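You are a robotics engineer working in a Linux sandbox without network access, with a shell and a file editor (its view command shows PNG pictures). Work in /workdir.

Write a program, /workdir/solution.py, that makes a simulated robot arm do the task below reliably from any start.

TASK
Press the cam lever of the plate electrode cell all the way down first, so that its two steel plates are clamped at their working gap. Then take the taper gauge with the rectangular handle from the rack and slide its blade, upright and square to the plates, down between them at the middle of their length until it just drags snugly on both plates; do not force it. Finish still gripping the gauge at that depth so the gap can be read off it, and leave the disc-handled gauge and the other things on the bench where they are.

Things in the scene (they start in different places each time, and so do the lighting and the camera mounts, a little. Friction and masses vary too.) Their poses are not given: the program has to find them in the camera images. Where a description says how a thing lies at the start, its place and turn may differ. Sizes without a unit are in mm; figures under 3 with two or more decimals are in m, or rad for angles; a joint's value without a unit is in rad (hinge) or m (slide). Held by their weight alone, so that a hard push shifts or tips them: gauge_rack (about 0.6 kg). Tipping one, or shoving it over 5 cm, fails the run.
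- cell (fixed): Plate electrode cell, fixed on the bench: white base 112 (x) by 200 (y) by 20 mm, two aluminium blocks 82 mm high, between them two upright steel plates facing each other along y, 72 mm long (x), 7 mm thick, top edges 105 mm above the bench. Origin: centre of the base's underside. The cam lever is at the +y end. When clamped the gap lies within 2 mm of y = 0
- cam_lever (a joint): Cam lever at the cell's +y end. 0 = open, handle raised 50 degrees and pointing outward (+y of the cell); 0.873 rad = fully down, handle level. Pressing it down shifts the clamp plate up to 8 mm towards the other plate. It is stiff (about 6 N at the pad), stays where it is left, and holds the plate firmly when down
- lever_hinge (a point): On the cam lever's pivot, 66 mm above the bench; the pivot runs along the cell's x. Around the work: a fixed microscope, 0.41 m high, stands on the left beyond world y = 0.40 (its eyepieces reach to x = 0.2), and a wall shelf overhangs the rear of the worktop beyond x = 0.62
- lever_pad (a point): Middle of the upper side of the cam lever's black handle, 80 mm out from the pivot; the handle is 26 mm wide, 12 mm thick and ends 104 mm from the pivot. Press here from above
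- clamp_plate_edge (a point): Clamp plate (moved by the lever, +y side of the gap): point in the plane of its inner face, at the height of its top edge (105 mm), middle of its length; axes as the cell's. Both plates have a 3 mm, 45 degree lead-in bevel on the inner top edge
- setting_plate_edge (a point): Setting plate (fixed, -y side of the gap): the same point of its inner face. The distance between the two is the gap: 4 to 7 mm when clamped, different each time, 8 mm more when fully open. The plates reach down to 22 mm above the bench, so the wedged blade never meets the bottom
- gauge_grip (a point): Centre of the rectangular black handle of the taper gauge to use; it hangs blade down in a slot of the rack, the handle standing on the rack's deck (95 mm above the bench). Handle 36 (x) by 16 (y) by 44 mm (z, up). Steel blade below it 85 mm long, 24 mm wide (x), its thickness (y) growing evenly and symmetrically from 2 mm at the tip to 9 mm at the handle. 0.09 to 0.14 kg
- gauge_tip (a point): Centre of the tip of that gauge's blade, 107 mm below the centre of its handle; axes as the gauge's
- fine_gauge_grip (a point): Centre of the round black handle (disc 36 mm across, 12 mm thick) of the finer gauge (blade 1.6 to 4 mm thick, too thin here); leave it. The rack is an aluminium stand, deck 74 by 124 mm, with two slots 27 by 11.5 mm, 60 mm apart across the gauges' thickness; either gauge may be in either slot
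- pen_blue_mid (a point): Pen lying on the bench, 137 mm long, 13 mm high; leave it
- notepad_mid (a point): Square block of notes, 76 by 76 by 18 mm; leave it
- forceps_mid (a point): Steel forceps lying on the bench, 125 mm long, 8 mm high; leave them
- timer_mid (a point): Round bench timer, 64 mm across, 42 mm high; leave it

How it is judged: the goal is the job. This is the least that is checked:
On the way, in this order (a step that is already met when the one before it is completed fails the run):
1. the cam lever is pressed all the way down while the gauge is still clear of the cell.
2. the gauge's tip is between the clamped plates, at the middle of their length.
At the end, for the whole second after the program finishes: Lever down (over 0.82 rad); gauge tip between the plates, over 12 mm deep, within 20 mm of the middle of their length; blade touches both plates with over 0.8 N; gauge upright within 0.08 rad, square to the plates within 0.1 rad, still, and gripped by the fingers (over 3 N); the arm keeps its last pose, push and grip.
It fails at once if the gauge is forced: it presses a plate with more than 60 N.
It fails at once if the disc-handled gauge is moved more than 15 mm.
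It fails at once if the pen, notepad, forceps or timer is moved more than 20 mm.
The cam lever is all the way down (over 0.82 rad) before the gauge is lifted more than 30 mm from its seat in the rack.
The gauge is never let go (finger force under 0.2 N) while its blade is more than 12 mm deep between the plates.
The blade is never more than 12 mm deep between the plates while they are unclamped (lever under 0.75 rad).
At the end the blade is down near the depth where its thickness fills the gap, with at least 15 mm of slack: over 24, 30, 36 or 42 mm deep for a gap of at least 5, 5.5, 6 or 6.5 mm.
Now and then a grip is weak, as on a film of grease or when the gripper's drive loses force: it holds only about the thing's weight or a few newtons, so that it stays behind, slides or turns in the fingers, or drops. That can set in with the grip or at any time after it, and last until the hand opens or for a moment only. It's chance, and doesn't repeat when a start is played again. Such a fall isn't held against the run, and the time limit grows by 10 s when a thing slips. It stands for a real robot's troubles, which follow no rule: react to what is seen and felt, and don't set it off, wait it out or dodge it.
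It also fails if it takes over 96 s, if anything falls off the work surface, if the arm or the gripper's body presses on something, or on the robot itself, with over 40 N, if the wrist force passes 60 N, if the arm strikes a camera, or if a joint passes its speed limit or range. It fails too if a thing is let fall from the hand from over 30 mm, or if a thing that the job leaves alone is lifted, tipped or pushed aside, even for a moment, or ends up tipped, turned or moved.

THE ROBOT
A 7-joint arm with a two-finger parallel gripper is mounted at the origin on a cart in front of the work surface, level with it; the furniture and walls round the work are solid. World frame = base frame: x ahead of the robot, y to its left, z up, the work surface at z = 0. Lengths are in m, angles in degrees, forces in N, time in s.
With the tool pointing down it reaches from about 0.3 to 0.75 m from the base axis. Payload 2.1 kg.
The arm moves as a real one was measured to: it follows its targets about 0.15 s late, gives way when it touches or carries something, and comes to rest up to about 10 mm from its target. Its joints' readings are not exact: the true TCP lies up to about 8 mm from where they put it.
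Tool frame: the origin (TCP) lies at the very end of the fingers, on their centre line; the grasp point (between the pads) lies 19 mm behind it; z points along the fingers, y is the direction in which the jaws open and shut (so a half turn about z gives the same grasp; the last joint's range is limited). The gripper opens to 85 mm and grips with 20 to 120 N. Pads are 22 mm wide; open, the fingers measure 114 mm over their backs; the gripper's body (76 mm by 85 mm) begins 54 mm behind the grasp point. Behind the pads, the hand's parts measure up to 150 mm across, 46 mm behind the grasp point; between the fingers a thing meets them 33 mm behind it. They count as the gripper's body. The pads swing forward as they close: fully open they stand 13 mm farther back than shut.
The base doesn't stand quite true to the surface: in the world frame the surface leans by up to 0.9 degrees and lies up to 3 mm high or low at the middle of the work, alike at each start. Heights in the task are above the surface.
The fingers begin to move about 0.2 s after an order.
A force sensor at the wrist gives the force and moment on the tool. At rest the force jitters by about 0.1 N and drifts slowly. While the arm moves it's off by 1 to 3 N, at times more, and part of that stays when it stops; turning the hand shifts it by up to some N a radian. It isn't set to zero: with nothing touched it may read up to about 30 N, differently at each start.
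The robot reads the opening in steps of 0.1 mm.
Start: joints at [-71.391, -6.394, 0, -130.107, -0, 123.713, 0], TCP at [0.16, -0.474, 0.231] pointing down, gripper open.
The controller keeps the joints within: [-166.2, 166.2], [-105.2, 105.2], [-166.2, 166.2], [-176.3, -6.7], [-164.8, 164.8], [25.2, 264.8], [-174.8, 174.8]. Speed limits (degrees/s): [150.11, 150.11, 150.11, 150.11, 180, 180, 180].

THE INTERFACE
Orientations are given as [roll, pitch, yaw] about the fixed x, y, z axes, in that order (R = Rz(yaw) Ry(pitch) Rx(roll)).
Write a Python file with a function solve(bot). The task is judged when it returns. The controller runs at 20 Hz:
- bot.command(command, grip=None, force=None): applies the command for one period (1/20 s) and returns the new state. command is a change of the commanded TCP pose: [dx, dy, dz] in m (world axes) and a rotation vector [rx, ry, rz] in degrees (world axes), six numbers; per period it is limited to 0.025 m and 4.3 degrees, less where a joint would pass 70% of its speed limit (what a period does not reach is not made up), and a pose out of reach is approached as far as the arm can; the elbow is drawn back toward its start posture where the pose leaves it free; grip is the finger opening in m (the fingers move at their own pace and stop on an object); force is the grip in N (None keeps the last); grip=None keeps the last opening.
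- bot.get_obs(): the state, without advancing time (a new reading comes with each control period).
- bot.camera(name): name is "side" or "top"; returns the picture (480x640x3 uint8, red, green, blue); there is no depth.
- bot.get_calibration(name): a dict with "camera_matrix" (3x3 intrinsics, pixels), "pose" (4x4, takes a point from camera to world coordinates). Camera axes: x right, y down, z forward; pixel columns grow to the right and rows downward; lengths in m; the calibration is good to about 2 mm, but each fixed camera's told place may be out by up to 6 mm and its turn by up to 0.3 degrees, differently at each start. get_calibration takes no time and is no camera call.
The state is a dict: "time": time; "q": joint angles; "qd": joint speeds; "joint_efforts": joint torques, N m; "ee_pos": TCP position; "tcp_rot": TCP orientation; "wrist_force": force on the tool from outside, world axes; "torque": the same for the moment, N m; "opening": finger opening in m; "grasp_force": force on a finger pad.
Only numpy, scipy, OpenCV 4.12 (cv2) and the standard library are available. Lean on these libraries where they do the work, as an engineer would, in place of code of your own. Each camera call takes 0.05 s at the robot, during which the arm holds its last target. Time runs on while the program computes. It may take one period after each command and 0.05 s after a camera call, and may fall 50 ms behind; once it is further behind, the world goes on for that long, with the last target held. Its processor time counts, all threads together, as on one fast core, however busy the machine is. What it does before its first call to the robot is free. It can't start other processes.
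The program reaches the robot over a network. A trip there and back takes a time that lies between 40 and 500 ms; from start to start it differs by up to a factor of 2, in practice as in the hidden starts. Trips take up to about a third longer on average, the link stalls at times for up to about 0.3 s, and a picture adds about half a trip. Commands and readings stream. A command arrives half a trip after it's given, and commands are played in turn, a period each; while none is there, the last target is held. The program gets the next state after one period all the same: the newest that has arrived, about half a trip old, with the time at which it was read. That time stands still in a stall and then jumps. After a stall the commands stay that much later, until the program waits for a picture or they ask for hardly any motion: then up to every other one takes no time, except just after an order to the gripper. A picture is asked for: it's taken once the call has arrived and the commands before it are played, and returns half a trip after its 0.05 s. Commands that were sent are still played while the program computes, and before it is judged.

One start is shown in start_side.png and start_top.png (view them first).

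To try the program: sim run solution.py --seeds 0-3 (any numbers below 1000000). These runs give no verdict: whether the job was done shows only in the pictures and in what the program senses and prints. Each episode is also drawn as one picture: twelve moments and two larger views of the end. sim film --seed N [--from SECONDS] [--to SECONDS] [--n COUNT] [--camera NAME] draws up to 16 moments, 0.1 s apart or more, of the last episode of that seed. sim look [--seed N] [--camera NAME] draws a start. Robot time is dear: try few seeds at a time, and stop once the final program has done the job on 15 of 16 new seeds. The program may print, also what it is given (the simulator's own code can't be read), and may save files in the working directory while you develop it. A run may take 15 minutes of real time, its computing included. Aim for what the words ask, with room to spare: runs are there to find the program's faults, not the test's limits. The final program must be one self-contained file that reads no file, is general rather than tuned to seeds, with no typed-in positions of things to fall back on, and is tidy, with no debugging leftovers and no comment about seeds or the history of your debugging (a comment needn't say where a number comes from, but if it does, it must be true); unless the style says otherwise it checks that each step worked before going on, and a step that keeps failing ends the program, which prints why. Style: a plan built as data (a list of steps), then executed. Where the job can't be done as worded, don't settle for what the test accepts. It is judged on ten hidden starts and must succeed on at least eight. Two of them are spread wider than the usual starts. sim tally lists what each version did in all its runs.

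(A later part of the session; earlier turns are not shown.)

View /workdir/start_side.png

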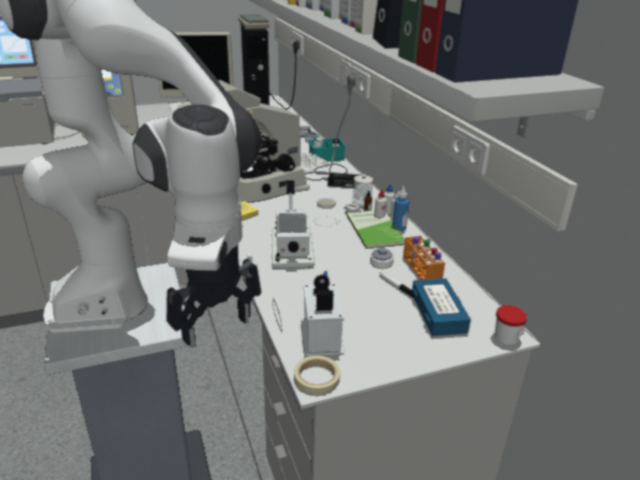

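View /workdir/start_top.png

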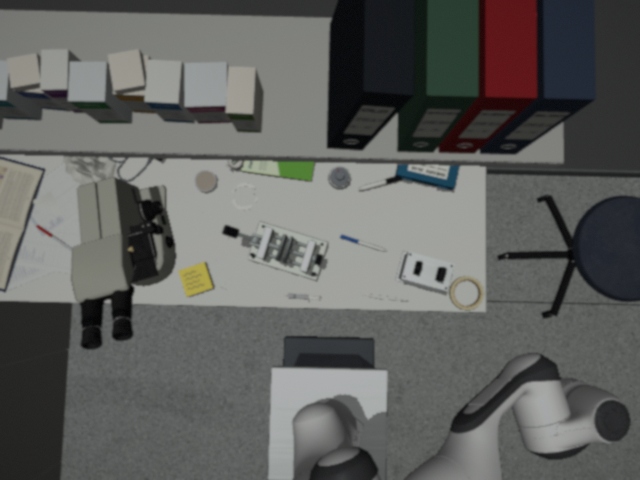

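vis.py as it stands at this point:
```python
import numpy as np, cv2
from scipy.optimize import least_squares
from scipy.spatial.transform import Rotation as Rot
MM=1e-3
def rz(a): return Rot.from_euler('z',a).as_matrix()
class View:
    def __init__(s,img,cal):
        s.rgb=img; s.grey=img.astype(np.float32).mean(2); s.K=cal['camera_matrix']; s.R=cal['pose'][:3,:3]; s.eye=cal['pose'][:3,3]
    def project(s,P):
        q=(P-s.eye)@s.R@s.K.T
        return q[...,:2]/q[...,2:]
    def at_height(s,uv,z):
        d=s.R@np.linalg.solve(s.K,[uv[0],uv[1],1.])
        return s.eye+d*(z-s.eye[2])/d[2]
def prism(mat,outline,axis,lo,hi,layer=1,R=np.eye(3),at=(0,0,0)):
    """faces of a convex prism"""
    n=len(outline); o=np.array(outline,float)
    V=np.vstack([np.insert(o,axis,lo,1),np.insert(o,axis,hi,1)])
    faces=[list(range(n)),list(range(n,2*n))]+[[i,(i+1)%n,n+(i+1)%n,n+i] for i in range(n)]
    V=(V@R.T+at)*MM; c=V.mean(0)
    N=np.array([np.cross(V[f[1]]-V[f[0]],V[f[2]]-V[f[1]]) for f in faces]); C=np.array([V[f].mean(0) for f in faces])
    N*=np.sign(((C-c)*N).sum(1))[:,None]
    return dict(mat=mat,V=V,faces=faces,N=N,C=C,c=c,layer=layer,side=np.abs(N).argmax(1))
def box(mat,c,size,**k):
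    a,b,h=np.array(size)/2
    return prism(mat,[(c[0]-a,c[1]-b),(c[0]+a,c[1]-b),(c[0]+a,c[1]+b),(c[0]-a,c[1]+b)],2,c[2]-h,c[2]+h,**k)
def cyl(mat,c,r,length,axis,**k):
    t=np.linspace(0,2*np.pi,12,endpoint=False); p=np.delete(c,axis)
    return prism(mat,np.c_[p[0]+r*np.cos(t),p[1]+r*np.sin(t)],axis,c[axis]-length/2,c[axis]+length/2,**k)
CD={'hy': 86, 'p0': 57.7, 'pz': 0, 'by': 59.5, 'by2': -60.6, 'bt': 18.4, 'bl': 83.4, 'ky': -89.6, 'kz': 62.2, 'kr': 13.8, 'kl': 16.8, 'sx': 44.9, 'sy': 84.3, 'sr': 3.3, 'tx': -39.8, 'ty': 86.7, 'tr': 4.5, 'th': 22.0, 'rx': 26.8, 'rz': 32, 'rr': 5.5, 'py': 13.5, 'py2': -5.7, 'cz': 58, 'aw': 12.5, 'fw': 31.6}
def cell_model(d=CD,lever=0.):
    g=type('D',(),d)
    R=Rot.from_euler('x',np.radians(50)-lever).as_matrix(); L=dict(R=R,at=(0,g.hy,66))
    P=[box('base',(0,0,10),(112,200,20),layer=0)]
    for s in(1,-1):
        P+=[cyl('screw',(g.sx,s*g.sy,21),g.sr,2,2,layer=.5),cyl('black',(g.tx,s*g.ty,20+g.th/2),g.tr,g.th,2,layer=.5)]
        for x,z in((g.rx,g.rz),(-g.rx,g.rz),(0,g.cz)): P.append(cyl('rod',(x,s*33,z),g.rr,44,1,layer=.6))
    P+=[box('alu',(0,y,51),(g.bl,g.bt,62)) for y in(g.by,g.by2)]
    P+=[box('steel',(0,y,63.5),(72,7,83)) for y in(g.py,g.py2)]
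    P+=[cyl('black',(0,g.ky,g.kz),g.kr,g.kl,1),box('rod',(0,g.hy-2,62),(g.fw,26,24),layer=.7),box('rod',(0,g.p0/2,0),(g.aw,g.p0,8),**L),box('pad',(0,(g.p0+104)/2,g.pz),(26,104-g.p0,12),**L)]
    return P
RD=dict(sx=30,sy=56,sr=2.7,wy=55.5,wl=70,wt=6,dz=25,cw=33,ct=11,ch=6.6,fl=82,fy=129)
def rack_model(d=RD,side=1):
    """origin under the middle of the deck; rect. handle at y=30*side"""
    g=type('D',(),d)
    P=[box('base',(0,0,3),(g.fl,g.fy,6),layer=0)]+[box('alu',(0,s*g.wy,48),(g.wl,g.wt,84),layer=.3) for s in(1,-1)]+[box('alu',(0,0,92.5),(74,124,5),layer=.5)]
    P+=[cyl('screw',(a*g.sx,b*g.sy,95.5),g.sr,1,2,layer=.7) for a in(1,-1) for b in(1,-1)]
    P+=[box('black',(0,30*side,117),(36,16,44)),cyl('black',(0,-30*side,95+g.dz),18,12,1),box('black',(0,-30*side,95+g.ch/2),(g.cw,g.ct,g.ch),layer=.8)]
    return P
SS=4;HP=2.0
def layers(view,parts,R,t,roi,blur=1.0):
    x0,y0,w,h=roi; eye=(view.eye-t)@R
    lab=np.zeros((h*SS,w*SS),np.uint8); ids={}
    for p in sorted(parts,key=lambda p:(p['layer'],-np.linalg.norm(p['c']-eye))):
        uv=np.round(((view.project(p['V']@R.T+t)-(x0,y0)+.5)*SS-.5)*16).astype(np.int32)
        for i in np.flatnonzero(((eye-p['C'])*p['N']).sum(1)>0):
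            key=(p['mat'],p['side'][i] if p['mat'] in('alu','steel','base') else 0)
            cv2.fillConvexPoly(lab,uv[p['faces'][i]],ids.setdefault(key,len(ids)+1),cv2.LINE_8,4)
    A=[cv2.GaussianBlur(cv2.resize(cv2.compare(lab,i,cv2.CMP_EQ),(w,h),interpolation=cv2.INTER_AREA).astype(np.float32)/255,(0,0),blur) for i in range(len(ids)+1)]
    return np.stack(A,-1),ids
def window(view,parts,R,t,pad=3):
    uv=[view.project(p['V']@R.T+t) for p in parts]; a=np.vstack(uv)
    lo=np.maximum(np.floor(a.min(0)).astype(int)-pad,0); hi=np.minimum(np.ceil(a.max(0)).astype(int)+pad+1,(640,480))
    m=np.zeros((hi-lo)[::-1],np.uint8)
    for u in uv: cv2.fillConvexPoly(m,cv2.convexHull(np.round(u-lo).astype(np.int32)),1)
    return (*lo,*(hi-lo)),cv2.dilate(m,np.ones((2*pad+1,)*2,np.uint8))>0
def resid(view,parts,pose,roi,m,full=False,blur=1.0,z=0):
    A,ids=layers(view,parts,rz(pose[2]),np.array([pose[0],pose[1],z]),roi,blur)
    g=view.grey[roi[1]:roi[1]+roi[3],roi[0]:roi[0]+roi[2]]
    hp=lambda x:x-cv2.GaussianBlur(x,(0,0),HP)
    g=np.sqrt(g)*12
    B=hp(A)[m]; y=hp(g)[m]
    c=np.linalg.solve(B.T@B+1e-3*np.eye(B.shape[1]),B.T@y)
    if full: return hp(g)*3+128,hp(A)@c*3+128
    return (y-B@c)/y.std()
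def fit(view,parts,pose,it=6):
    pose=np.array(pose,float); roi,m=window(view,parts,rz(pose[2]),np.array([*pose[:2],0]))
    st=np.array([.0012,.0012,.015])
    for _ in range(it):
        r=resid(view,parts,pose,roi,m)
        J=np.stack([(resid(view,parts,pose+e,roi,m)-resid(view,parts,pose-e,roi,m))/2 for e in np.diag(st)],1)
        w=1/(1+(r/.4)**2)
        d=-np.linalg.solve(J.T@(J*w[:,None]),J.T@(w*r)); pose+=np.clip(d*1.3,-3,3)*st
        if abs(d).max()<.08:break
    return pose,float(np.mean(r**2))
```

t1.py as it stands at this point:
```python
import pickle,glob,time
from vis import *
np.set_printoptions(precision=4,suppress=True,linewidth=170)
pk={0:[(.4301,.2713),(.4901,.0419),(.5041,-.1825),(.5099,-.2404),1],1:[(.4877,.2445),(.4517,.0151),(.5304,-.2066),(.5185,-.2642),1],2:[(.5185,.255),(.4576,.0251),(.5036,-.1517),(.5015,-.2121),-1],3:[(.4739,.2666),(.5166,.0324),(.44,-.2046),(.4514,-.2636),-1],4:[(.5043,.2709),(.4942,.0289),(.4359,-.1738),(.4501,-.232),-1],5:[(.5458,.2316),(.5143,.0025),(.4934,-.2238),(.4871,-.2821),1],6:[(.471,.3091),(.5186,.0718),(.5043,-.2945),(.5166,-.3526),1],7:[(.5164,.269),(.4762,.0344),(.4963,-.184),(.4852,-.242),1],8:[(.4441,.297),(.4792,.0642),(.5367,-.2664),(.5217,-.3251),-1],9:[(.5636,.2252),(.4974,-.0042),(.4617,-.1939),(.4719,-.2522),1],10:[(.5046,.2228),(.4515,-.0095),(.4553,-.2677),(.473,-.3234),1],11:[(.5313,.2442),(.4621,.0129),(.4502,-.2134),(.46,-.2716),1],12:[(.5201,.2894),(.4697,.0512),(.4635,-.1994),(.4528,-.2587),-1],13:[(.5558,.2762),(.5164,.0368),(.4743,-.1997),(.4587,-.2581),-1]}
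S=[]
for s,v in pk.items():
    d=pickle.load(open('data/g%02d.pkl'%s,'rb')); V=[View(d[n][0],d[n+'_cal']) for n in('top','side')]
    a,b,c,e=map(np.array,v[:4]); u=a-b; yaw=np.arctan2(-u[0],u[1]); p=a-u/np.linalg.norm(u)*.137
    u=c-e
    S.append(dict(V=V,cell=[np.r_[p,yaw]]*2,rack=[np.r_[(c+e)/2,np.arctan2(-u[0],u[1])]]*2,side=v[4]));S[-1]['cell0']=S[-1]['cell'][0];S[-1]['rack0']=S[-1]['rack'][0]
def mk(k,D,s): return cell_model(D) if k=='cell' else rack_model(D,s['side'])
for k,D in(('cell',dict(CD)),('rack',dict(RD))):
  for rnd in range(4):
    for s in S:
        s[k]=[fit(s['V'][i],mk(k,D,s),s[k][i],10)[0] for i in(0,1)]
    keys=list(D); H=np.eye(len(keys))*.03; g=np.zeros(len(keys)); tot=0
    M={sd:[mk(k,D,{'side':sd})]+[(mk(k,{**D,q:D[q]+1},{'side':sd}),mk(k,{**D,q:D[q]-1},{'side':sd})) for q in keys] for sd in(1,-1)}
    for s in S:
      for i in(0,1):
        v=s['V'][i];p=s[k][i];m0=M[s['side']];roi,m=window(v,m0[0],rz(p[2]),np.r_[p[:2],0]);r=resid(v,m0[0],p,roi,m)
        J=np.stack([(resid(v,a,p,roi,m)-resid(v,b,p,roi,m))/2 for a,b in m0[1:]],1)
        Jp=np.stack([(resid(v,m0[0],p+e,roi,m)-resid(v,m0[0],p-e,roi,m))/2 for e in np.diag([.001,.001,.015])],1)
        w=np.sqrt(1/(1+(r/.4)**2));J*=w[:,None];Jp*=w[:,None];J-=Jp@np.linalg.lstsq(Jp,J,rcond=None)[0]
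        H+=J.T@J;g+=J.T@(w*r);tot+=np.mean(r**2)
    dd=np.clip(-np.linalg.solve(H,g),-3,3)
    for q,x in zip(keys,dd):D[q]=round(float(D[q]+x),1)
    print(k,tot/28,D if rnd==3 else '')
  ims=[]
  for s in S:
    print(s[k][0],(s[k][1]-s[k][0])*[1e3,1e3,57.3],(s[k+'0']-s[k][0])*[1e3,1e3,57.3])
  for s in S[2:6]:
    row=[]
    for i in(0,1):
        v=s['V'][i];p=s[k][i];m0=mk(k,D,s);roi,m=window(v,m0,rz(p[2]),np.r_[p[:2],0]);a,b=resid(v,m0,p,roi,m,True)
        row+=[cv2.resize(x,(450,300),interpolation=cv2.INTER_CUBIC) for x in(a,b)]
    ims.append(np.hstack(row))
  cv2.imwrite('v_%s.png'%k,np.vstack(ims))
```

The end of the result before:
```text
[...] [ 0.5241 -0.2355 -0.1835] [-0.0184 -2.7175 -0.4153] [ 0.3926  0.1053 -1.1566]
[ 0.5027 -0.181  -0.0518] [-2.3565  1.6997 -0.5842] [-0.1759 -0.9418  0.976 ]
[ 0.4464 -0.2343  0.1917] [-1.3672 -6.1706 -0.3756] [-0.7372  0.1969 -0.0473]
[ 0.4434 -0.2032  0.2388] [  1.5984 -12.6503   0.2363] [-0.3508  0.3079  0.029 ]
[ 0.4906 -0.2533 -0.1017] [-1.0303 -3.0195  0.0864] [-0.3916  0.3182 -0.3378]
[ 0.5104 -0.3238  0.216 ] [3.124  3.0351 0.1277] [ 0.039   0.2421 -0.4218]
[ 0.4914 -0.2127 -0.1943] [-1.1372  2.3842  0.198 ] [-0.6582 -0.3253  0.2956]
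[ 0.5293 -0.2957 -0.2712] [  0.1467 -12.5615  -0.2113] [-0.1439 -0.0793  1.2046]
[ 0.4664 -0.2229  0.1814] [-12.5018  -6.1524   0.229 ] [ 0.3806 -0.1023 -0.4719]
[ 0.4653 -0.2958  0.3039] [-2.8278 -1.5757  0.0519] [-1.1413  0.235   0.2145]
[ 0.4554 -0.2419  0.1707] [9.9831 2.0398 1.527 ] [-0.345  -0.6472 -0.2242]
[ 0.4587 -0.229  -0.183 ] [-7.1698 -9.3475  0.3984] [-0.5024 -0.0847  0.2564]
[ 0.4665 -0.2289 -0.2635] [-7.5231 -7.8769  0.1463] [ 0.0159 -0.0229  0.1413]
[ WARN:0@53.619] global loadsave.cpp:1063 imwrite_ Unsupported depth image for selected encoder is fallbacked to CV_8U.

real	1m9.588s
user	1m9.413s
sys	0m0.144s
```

```bash
cd /workdir; sed -i "s/'hy': 86/'hy': 96/; s/'p0': 57.7/'p0': 60/" vis.py; sed -i "s/box('rod',(0,g.hy-2,62),(g.fw,26,24),layer=.7)/box('rod',(0,87,62),(g.fw,34,24),layer=.7)/" vis.py; sed -i "s/\*.137/*.148/; s/,('rack',dict(RD)))/,)/" t1.py;  time OMP_NUM_THREADS=1 python3 t1.py
```

View /workdir/v_cell.png

```text
cell 0.47337945654388386 
cell 0.44009695755263856 
cell 0.4337896846502674 
cell 0.42967526655533916 {'hy': 91.9, 'p0': 62.7, 'pz': -3.7, 'by': 59.4, 'by2': -60.9, 'bt': 18.5, 'bl': 82.9, 'ky': -90.1, 'kz': 62.5, 'kr': 13.1, 'kl': 14.1, 'sx': 44.3, 'sy': 84.4, 'sr': 2.9, 'tx': -39.9, 'ty': 86.9, 'tr': 4.3, 'th': 21.2, 'rx': 27.2, 'rz': 25.8, 'rr': 6.1, 'py': 12.8, 'py2': -4.9, 'cz': 56.1, 'aw': 10.4, 'fw': 30.0}
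[0.4695 0.1321 0.2767] [-9.3607 -8.6291 -0.0849] [-1.9637 -4.0226 -1.1943]
[ 0.468   0.1039 -0.1441] [-3.929  -1.3555 -0.7104] [-3.2786 -5.625  -0.6626]
[ 0.4839  0.1149 -0.2456] [-3.6225  3.202   0.2336] [-3.3303 -3.004  -0.7635]
[0.5041 0.1216 0.1933] [ -0.5399 -10.1684  -0.1896] [-3.6903 -0.6049 -0.7408]
[ 0.501   0.1205 -0.0298] [  0.3491 -10.182    0.2626] [-2.8585  2.5421 -0.683 ]
[ 0.5302  0.0917 -0.1133] [-1.448   2.0427  0.1604] [-4.517  -6.7214 -1.3381]
[0.5045 0.1623 0.2243] [ 4.9013  3.0114 -0.1989] [-4.4381  1.6622 -1.512 ]
[ 0.4939  0.123  -0.1608] [-8.5803 -3.9446 -0.5692] [-2.4967  0.1459 -0.5077]
[0.4684 0.1557 0.1709] [ -0.2619 -16.5641  -0.1173] [-2.2171 -5.0147 -1.2153]
[ 0.5257  0.0815 -0.2551] [-16.0073  -5.0505   0.2566] [-3.0926  1.5198 -1.4821]
[ 0.4734  0.0773 -0.2134] [-3.5658  1.859   0.4064] [-1.782   1.1893 -0.6485]
[ 0.4895  0.0995 -0.2804] [ 1.8339  6.2807 -3.1122] [-0.5722  2.9056 -0.5886]
[ 0.4923  0.1417 -0.1933] [-10.2155  -9.3701  -0.0836] [-2.8199  2.8709 -0.8705]
[ 0.5348  0.1266 -0.1431] [-8.4216 -6.8707 -0.1688] [-3.0543  3.5314 -1.1477]
[ WARN:0@62.558] global loadsave.cpp:1063 imwrite_ Unsupported depth image for selected encoder is fallbacked to CV_8U.

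real	1m2.855s
user	1m2.646s
sys	0m0.144s
```

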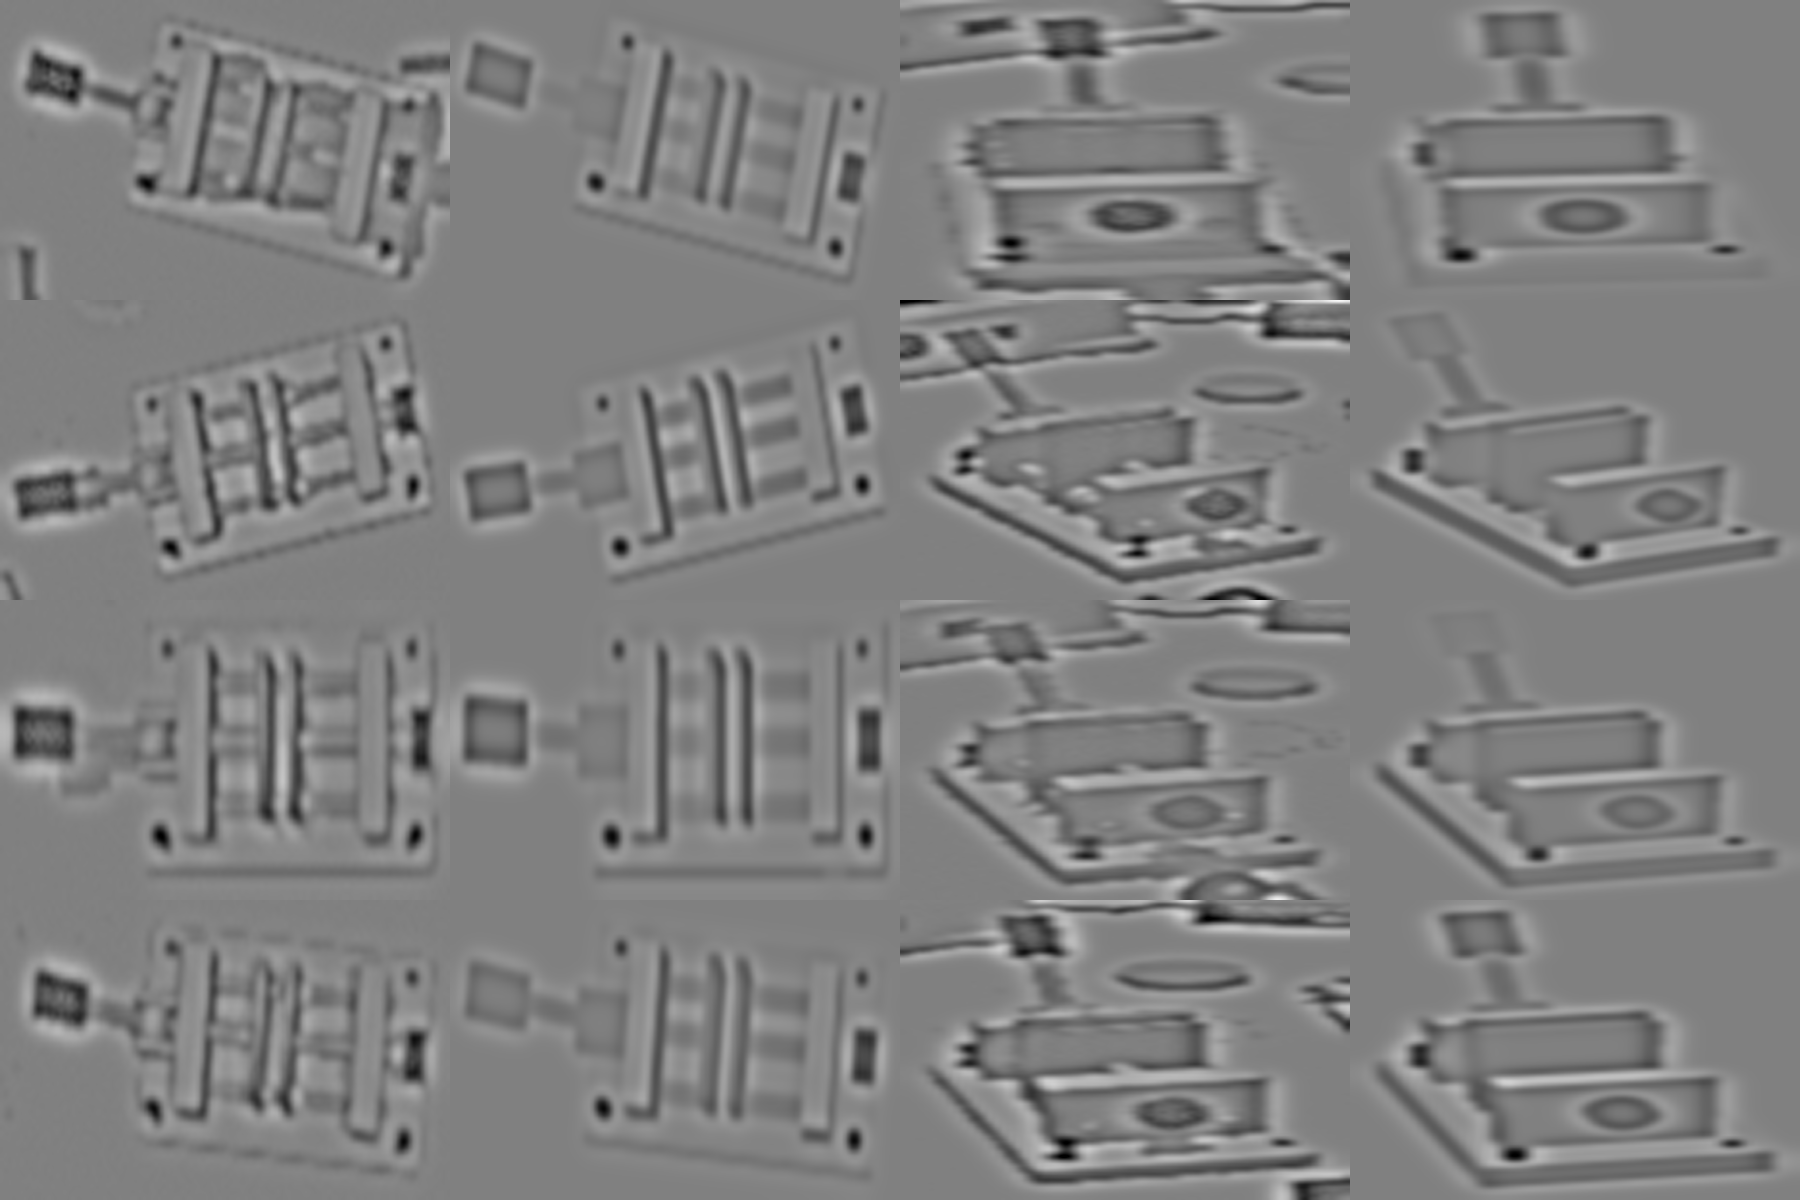

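```bash
cd /workdir; cat > t2.py <<'E'
exec(open('t1.py').read().split("def mk")[0])
D={'hy': 91.9, 'p0': 62.7, 'pz': 0, 'by': 59.4, 'by2': -60.9, 'bt': 18.5, 'bl': 82.9, 'ky': -90.1, 'kz': 62.5, 'kr': 13.1, 'kl': 14.1, 'sx': 44.3, 'sy': 84.4, 'sr': 2.9, 'tx': -39.9, 'ty': 86.9, 'tr': 4.3, 'th': 21.2, 'rx': 27.2, 'rz': 25.8, 'rr': 6.1, 'py': 12.8, 'py2': -4.9, 'cz': 56.1, 'aw': 10.4, 'fw': 30.0}
for s in S:
    s['cell']=[fit(s['V'][i],cell_model(D),s['cell'][i],10)[0] for i in(0,1)]
    W=[window(s['V'][i],cell_model(D),rz(s['cell'][i][2]),np.r_[s['cell'][i][:2],0],7) for i in(0,1)]
    out=[]
    for hy in(84,88,92):
        As=np.arange(-.1,.3,.02)
        c=np.array([[np.sum(resid(s['V'][i],cell_model({**D,'hy':hy},a),s['cell'][i],*W[i])**2) for i in(0,1)] for a in As])
        out+=[As[c.argmin(0)],c.sum(1).min().round()]
    print(*out)
E
OMP_NUM_THREADS=1 python3 t2.py
cat > exp1.py <<'E'
import numpy as np, pickle
from scipy.spatial.transform import Rotation as Rot
def solve(bot):
    L=[];o=bot.get_obs();p=o['ee_pos'].copy();R=Rot.from_euler('xyz',o['tcp_rot'],degrees=True)
    def step(d,r=(0,0,0),**k):
        nonlocal p
        p=p+d;o=bot.command([*d,*r],**k);L.append(dict(o,cmd=p.copy()))
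    def go(t,T,yaw=0,**k):
        n=int(T*20);u=np.linspace(0,1,n+1);s=np.diff(u*u*(3-2*u));d=np.array(t)-p
        for x in s: step(d*x,(0,0,yaw*x),**k)
    def hold(T,**k):
        for _ in range(int(T*20)):step(np.zeros(3),**k)
    def lin(v,T):
        for _ in range(int(T*20)):step(np.array(v)/20)
    go([.48,0.05,.25],3,71.4);hold(1.5,grip=0.0)
    I={'a':bot.camera('side'),'b':bot.camera('top')}
    lin([0,.01,0],2);hold(1);lin([0,-.01,0],2);hold(1);lin([0,0,-.01],2);hold(1,grip=.05);lin([0,0,.01],2);hold(1);lin([0,0.003,0],2);lin([0.01,0,0],1.5);hold(1)
    pickle.dump((L,I),open('/workdir/exp1.pkl','wb'))
E
sim run exp1.py --seeds 0
cat > plot.py <<'E'
import numpy as np,cv2
def plot(t,panels,fn='v.png',W=1800,H=220,marks=()):
    ims=[]
    for name,Y in panels:
        Y=np.array(Y,float).reshape(len(t),-1);im=np.full((H,W,3),255,np.uint8);lo,hi=np.nanmin(Y),np.nanmax(Y);hi+=1e-9
        X=lambda x:60+(x-t[0])/(t[-1]-t[0])*(W-70)
        for v in np.linspace(lo,hi,5):
            y=int(H-10-(v-lo)/(hi-lo)*(H-25));cv2.line(im,(60,y),(W,y),(225,)*3);cv2.putText(im,'%.4g'%v,(0,y+4),0,.4,(0,0,0))
        for s in np.arange(np.ceil(t[0]),t[-1],1 if t[-1]-t[0]<45 else 2):
            cv2.line(im,(int(X(s)),0),(int(X(s)),H),(225,)*3);cv2.putText(im,'%d'%s,(int(X(s)),H-1),0,.35,(0,0,0))
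        for j in range(Y.shape[1]):
            cv2.polylines(im,[np.c_[X(np.array(t)),H-10-(Y[:,j]-lo)/(hi-lo)*(H-25)].astype(np.int32)],False,[(0,0,220),(0,160,0),(220,0,0),(0,0,0),(200,0,200),(0,180,200),(150,150,0)][j],1,cv2.LINE_AA)
        cv2.putText(im,name,(70,12),0,.5,(0,0,0));ims.append(im)
    cv2.imwrite(fn,np.vstack(ims))
E
python3 - <<'E'
import pickle,numpy as np
from plot import plot
L,I=pickle.load(open('exp1.pkl','rb'));L=L[55:];g=lambda k:np.array([l[k] for l in L])
r=g('tcp_rot');r[:,0]=r[:,0]%360-180
plot(g('time'),[('pos',(g('ee_pos')-[.48,.05,.25])*1e3),('pos-cmd',(g('ee_pos')-g('cmd'))*1e3),('rot',r),('F',g('wrist_force')-g('wrist_force')[30]),('T',g('torque')-g('torque')[30]),('open',np.c_[g('opening')*1e3,g('grasp_force')]),('eff',g('joint_efforts')-g('joint_efforts')[30])])
E
```

View /workdir/v.png

```text
[ 0.12 -0.04] 6443.0 [ 0.04 -0.08] 6364.0 [-0.04 -0.1 ] 6334.0
[0.04 0.2 ] 7567.0 [-0.02  0.24] 7536.0 [-0.08  0.26] 7469.0
[0.12 0.08] 5611.0 [0.02 0.14] 5618.0 [-0.04  0.18] 5684.0
[0.24 0.28] 5031.0 [0.14 0.06] 5047.0 [0.06 0.04] 5030.0
[0.24 0.28] 3851.0 [0.14 0.28] 3924.0 [0.06 0.28] 3945.0
[0.08 0.06] 5582.0 [0.  0.1] 5571.0 [-0.06  0.14] 5607.0
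[0.22 0.18] 5646.0 [0.14 0.26] 5655.0 [0.06 0.28] 5712.0
[0.2  0.24] 3902.0 [0.12 0.26] 3948.0 [0.02 0.28] 3975.0
[0.08 0.16] 4889.0 [0.  0.2] 4984.0 [-0.06  0.24] 4963.0
[0.18 0.18] 5712.0 [0.1  0.22] 5724.0 [0.02 0.26] 5677.0
[0.2  0.16] 4061.0 [0.12 0.2 ] 4118.0 [0.04 0.24] 4485.0
[0.24 0.24] 6370.0 [0.16 0.26] 6510.0 [0.08 0.28] 6702.0
[0.24 0.28] 4256.0 [0.14 0.28] 4343.0 [0.06 0.28] 4379.0
[0.26 0.24] 3686.0 [0.16 0.28] 3783.0 [0.06 0.28] 3958.0
seed 0: ran (23.36 s)
  peaks (forces smoothed over 0.04 s; joint_speed as a share of its limit): {'wrist_N': 0.77, 'joint_speed': 0.2}
seed 0 drawn, picture: /workdir/pics/film_15_0.png
1 run
```

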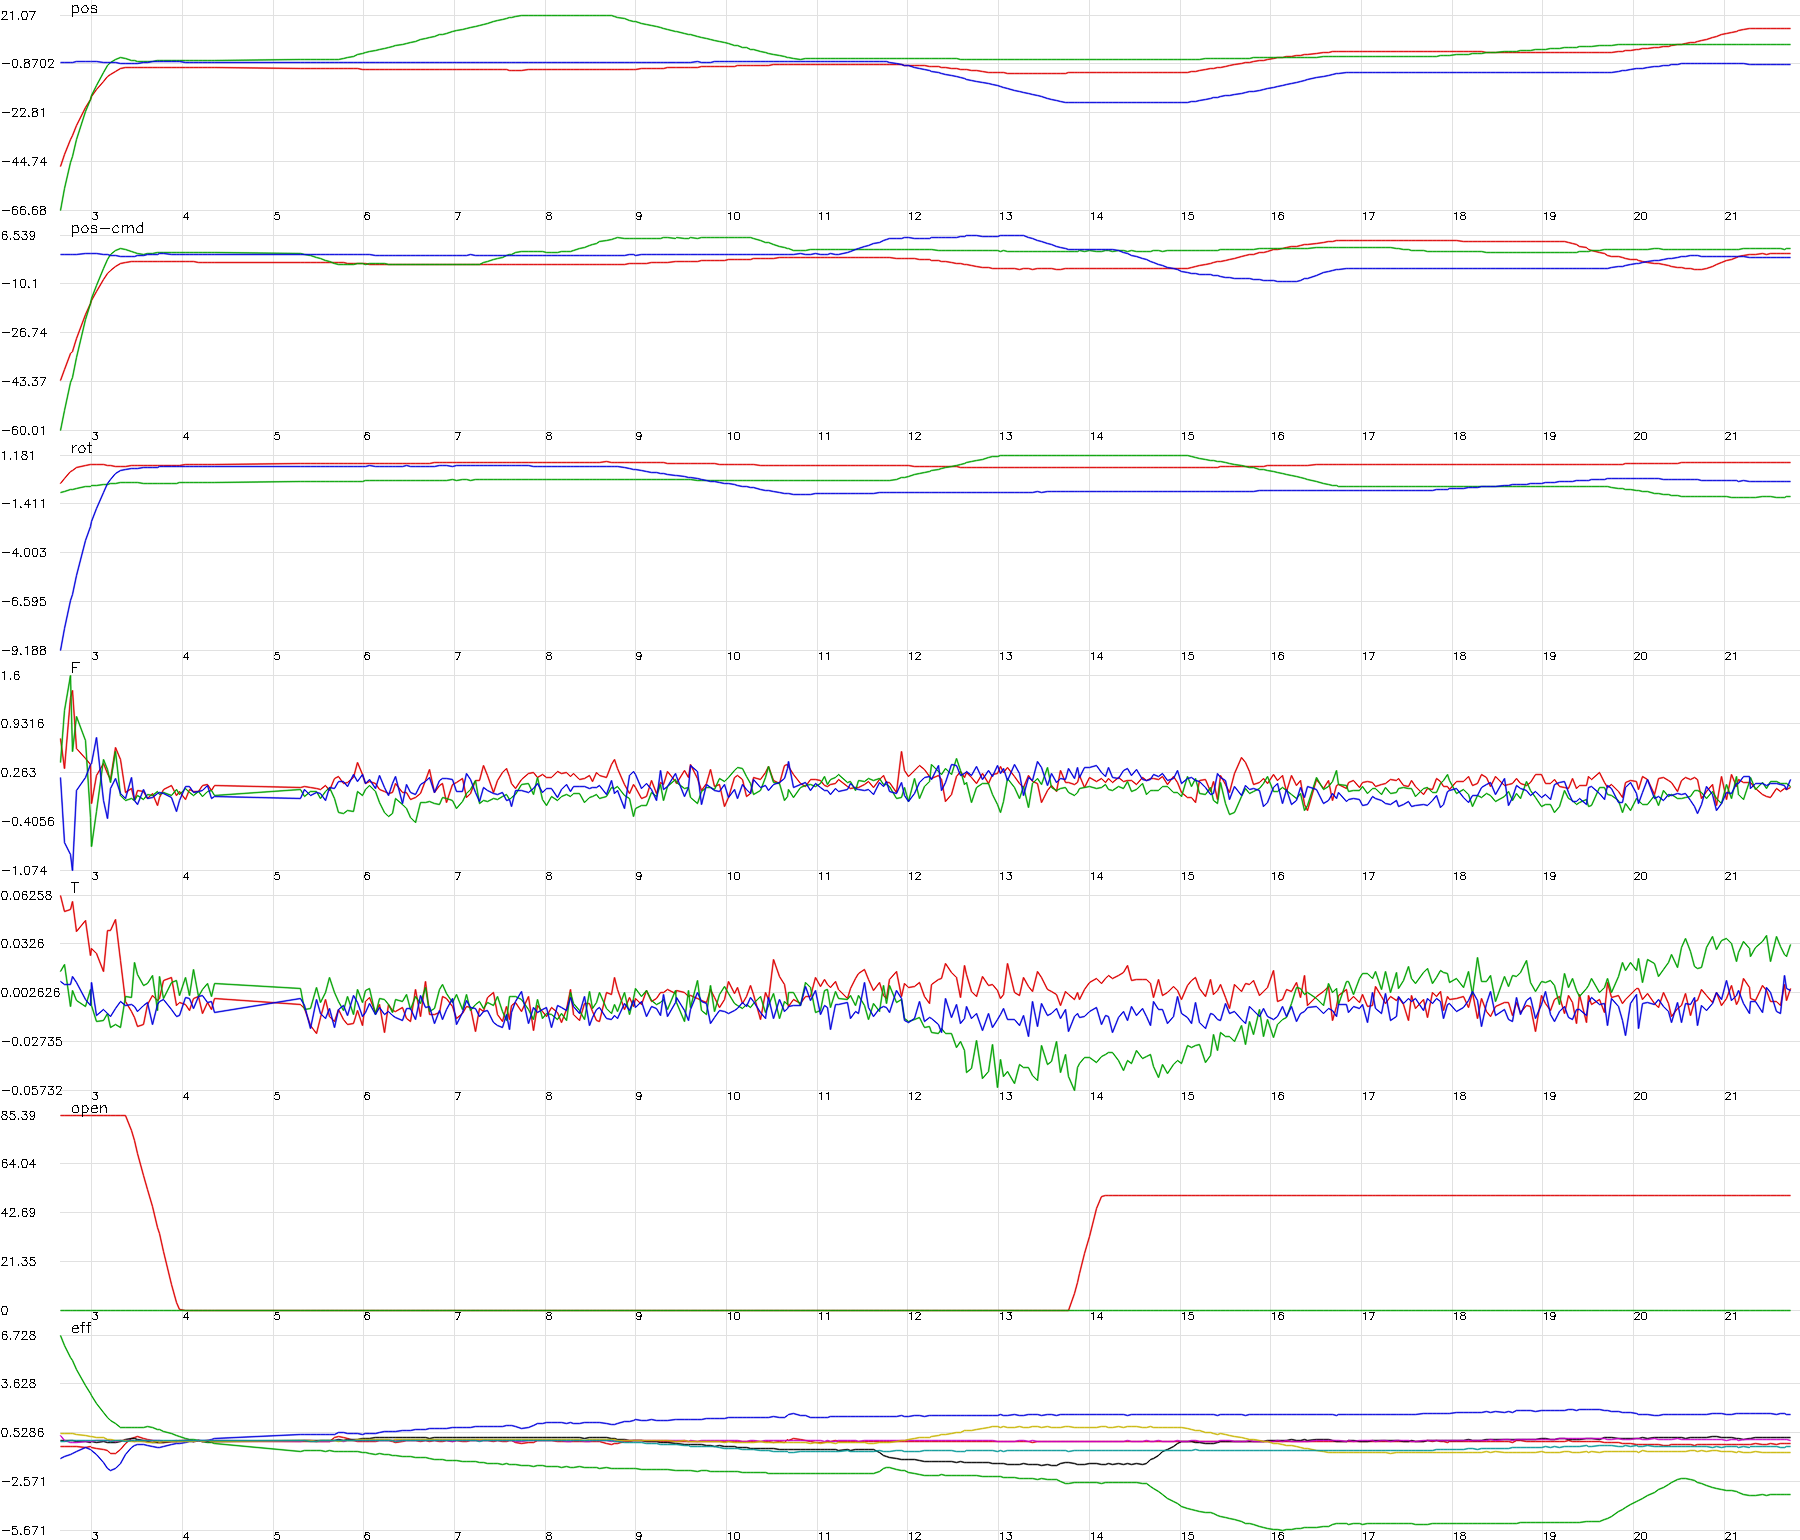

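```bash
cd /workdir; cat > kin.py <<'E'
import numpy as np
DH=[(0,.333,0),(0,0,-90),(0,.316,90),(.0825,0,90),(-.0825,.384,-90),(0,0,90),(.088,0,90)]
def frames(q):
    T=np.eye(4);F=[]
    for (a,d,al),t in zip(DH,np.radians(q)):
        ca,sa,c,s=np.cos(np.radians(al)),np.sin(np.radians(al)),np.cos(t),np.sin(t)
        T=T@np.array([[c,-s,0,a],[s*ca,c*ca,-sa,-sa*d],[s*sa,c*sa,ca,ca*d],[0,0,0,1]]);F.append(T)
    return F
def jac(q,p):
    F=np.array(frames(q));z=F[:,:3,2]
    return np.vstack([np.cross(z,p-F[:,:3,3]).T,z.T])
E
python3 - <<'E'
import pickle,numpy as np
from kin import *
from plot import plot
from scipy.spatial.transform import Rotation as Rot
np.set_printoptions(precision=4,suppress=True,linewidth=170)
L,I=pickle.load(open('exp1.pkl','rb'))
for l in L[::100]:
    T=frames(l['q'])[-1];print((l['ee_pos']-T[:3,3])@T[:3,:3],l['q'])
L=L[66:];g=lambda k:np.array([l[k] for l in L])
print(np.diff(g('time'))[:60])
plot(g('time'),[('q%d'%(j+1),g('q')[:,j]) for j in range(7)],H=150)
R0=Rot.from_euler('xyz',[180,0,0],degrees=True)
for t in(4.2,8.2,11.2,14.3,17.3,21.7):
    l=L[np.argmin(abs(g('time')-t))];e=np.r_[l['ee_pos']-l['cmd'],(Rot.from_euler('xyz',l['tcp_rot'],degrees=True)*R0.inv()).as_rotvec()]
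    J=jac(l['q'],l['ee_pos']);print(t,e[:3]*1e3,np.degrees(e[3:]),np.degrees(np.linalg.solve(J[:,[0,1,3,4,5,6]],e)),l['joint_efforts'])
import cv2
cv2.imwrite('v2.png',np.hstack([I['a'],I['b']])[...,::-1])
E
```

View /workdir/v.png

View /workdir/v2.png

```text
[ 0.     -0.      0.2804] [ -71.3919   -6.4362    0.0038 -130.1596   -0.      123.7029    0.0027]
[-0.     -0.      0.2804] [  -7.9396  -11.5114   13.2836 -132.5147    3.9273  121.5095    2.4733]
[-0.     -0.      0.2804] [   3.3852  -10.8947    2.3615 -132.1559    1.206   121.5107    5.9951]
[-0.     -0.      0.2804] [   4.5616   -9.3575    1.2568 -132.4221    0.9977  122.6339    5.9974]
[-0.     -0.      0.2804] [   5.2924   -9.432     1.0815 -130.941     0.9823  122.6335    5.9988]
[0.05   0.0584 0.0583 0.0583 0.0334 0.0416 0.0667 0.0417 0.05   0.0583 0.0167 0.05   0.0916 0.05   0.0334 0.0666 0.0417 0.05   0.05   0.05   0.05   0.05   0.025  0.95
 0.0417 0.075  0.0666 0.0417 0.05   0.05   0.05   0.05   0.05   0.05   0.0583 0.05   0.05   0.0334 0.05   0.0583 0.05   0.0583 0.0334 0.05   0.0333 0.075  0.0417 0.05
 0.05   0.0583 0.05   0.05   0.0583 0.05   0.0334 0.05   0.0583 0.05   0.0583 0.05  ]
4.2 [-2.7071  0.6309 -0.1432] [ 0.6713 -0.2666  0.5636] [-0.218  -0.7149 -0.8102  1.0262  0.3982 -1.3665] [  0.9915 -22.0912  -2.5922  24.0448  -0.161    2.4392   0.3754]
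8.2 [-3.6081  0.7527 -0.3616] [ 0.8023 -0.1142  0.5793] [-0.227  -0.7381 -0.8829  1.0309  0.3396 -1.3671] [  1.0204 -23.7332  -1.4739  24.2806  -0.153    2.5471   0.3802]
11.2 [-1.1905  1.57    0.0473] [ 0.6091 -0.1787 -0.8624] [-0.075  -0.363  -0.4378  0.706   0.3154  0.4145] [  1.0315 -24.1236  -1.0398  23.5148  -0.1621   2.2848  -0.3264]
14.3 [-4.8691  1.0991  1.1003] [ 0.5084  1.149  -0.7727] [-0.1137 -0.0753  0.3339  0.7378 -1.4999  0.2669] [  1.0049 -24.7072  -0.9521  22.6334  -0.1649   3.3371  -0.2695]
17.3 [ 4.5991  2.1452 -5.0051] [ 0.6886 -0.5013 -0.7101] [-0.0836  0.7075 -0.1611  0.7446  1.4381  0.2146] [  1.0099 -27.3208  -0.952   24.0822  -0.1659   1.6771  -0.2376]
21.7 [ 0.0574  1.798  -1.1088] [ 0.7923 -1.0513 -0.2016] [-0.0916 -0.7156 -1.2426  0.8282  1.6541 -0.3458] [  0.8603 -25.4998  -0.9102  24.2644  -0.0919   1.7314  -0.0179]
```

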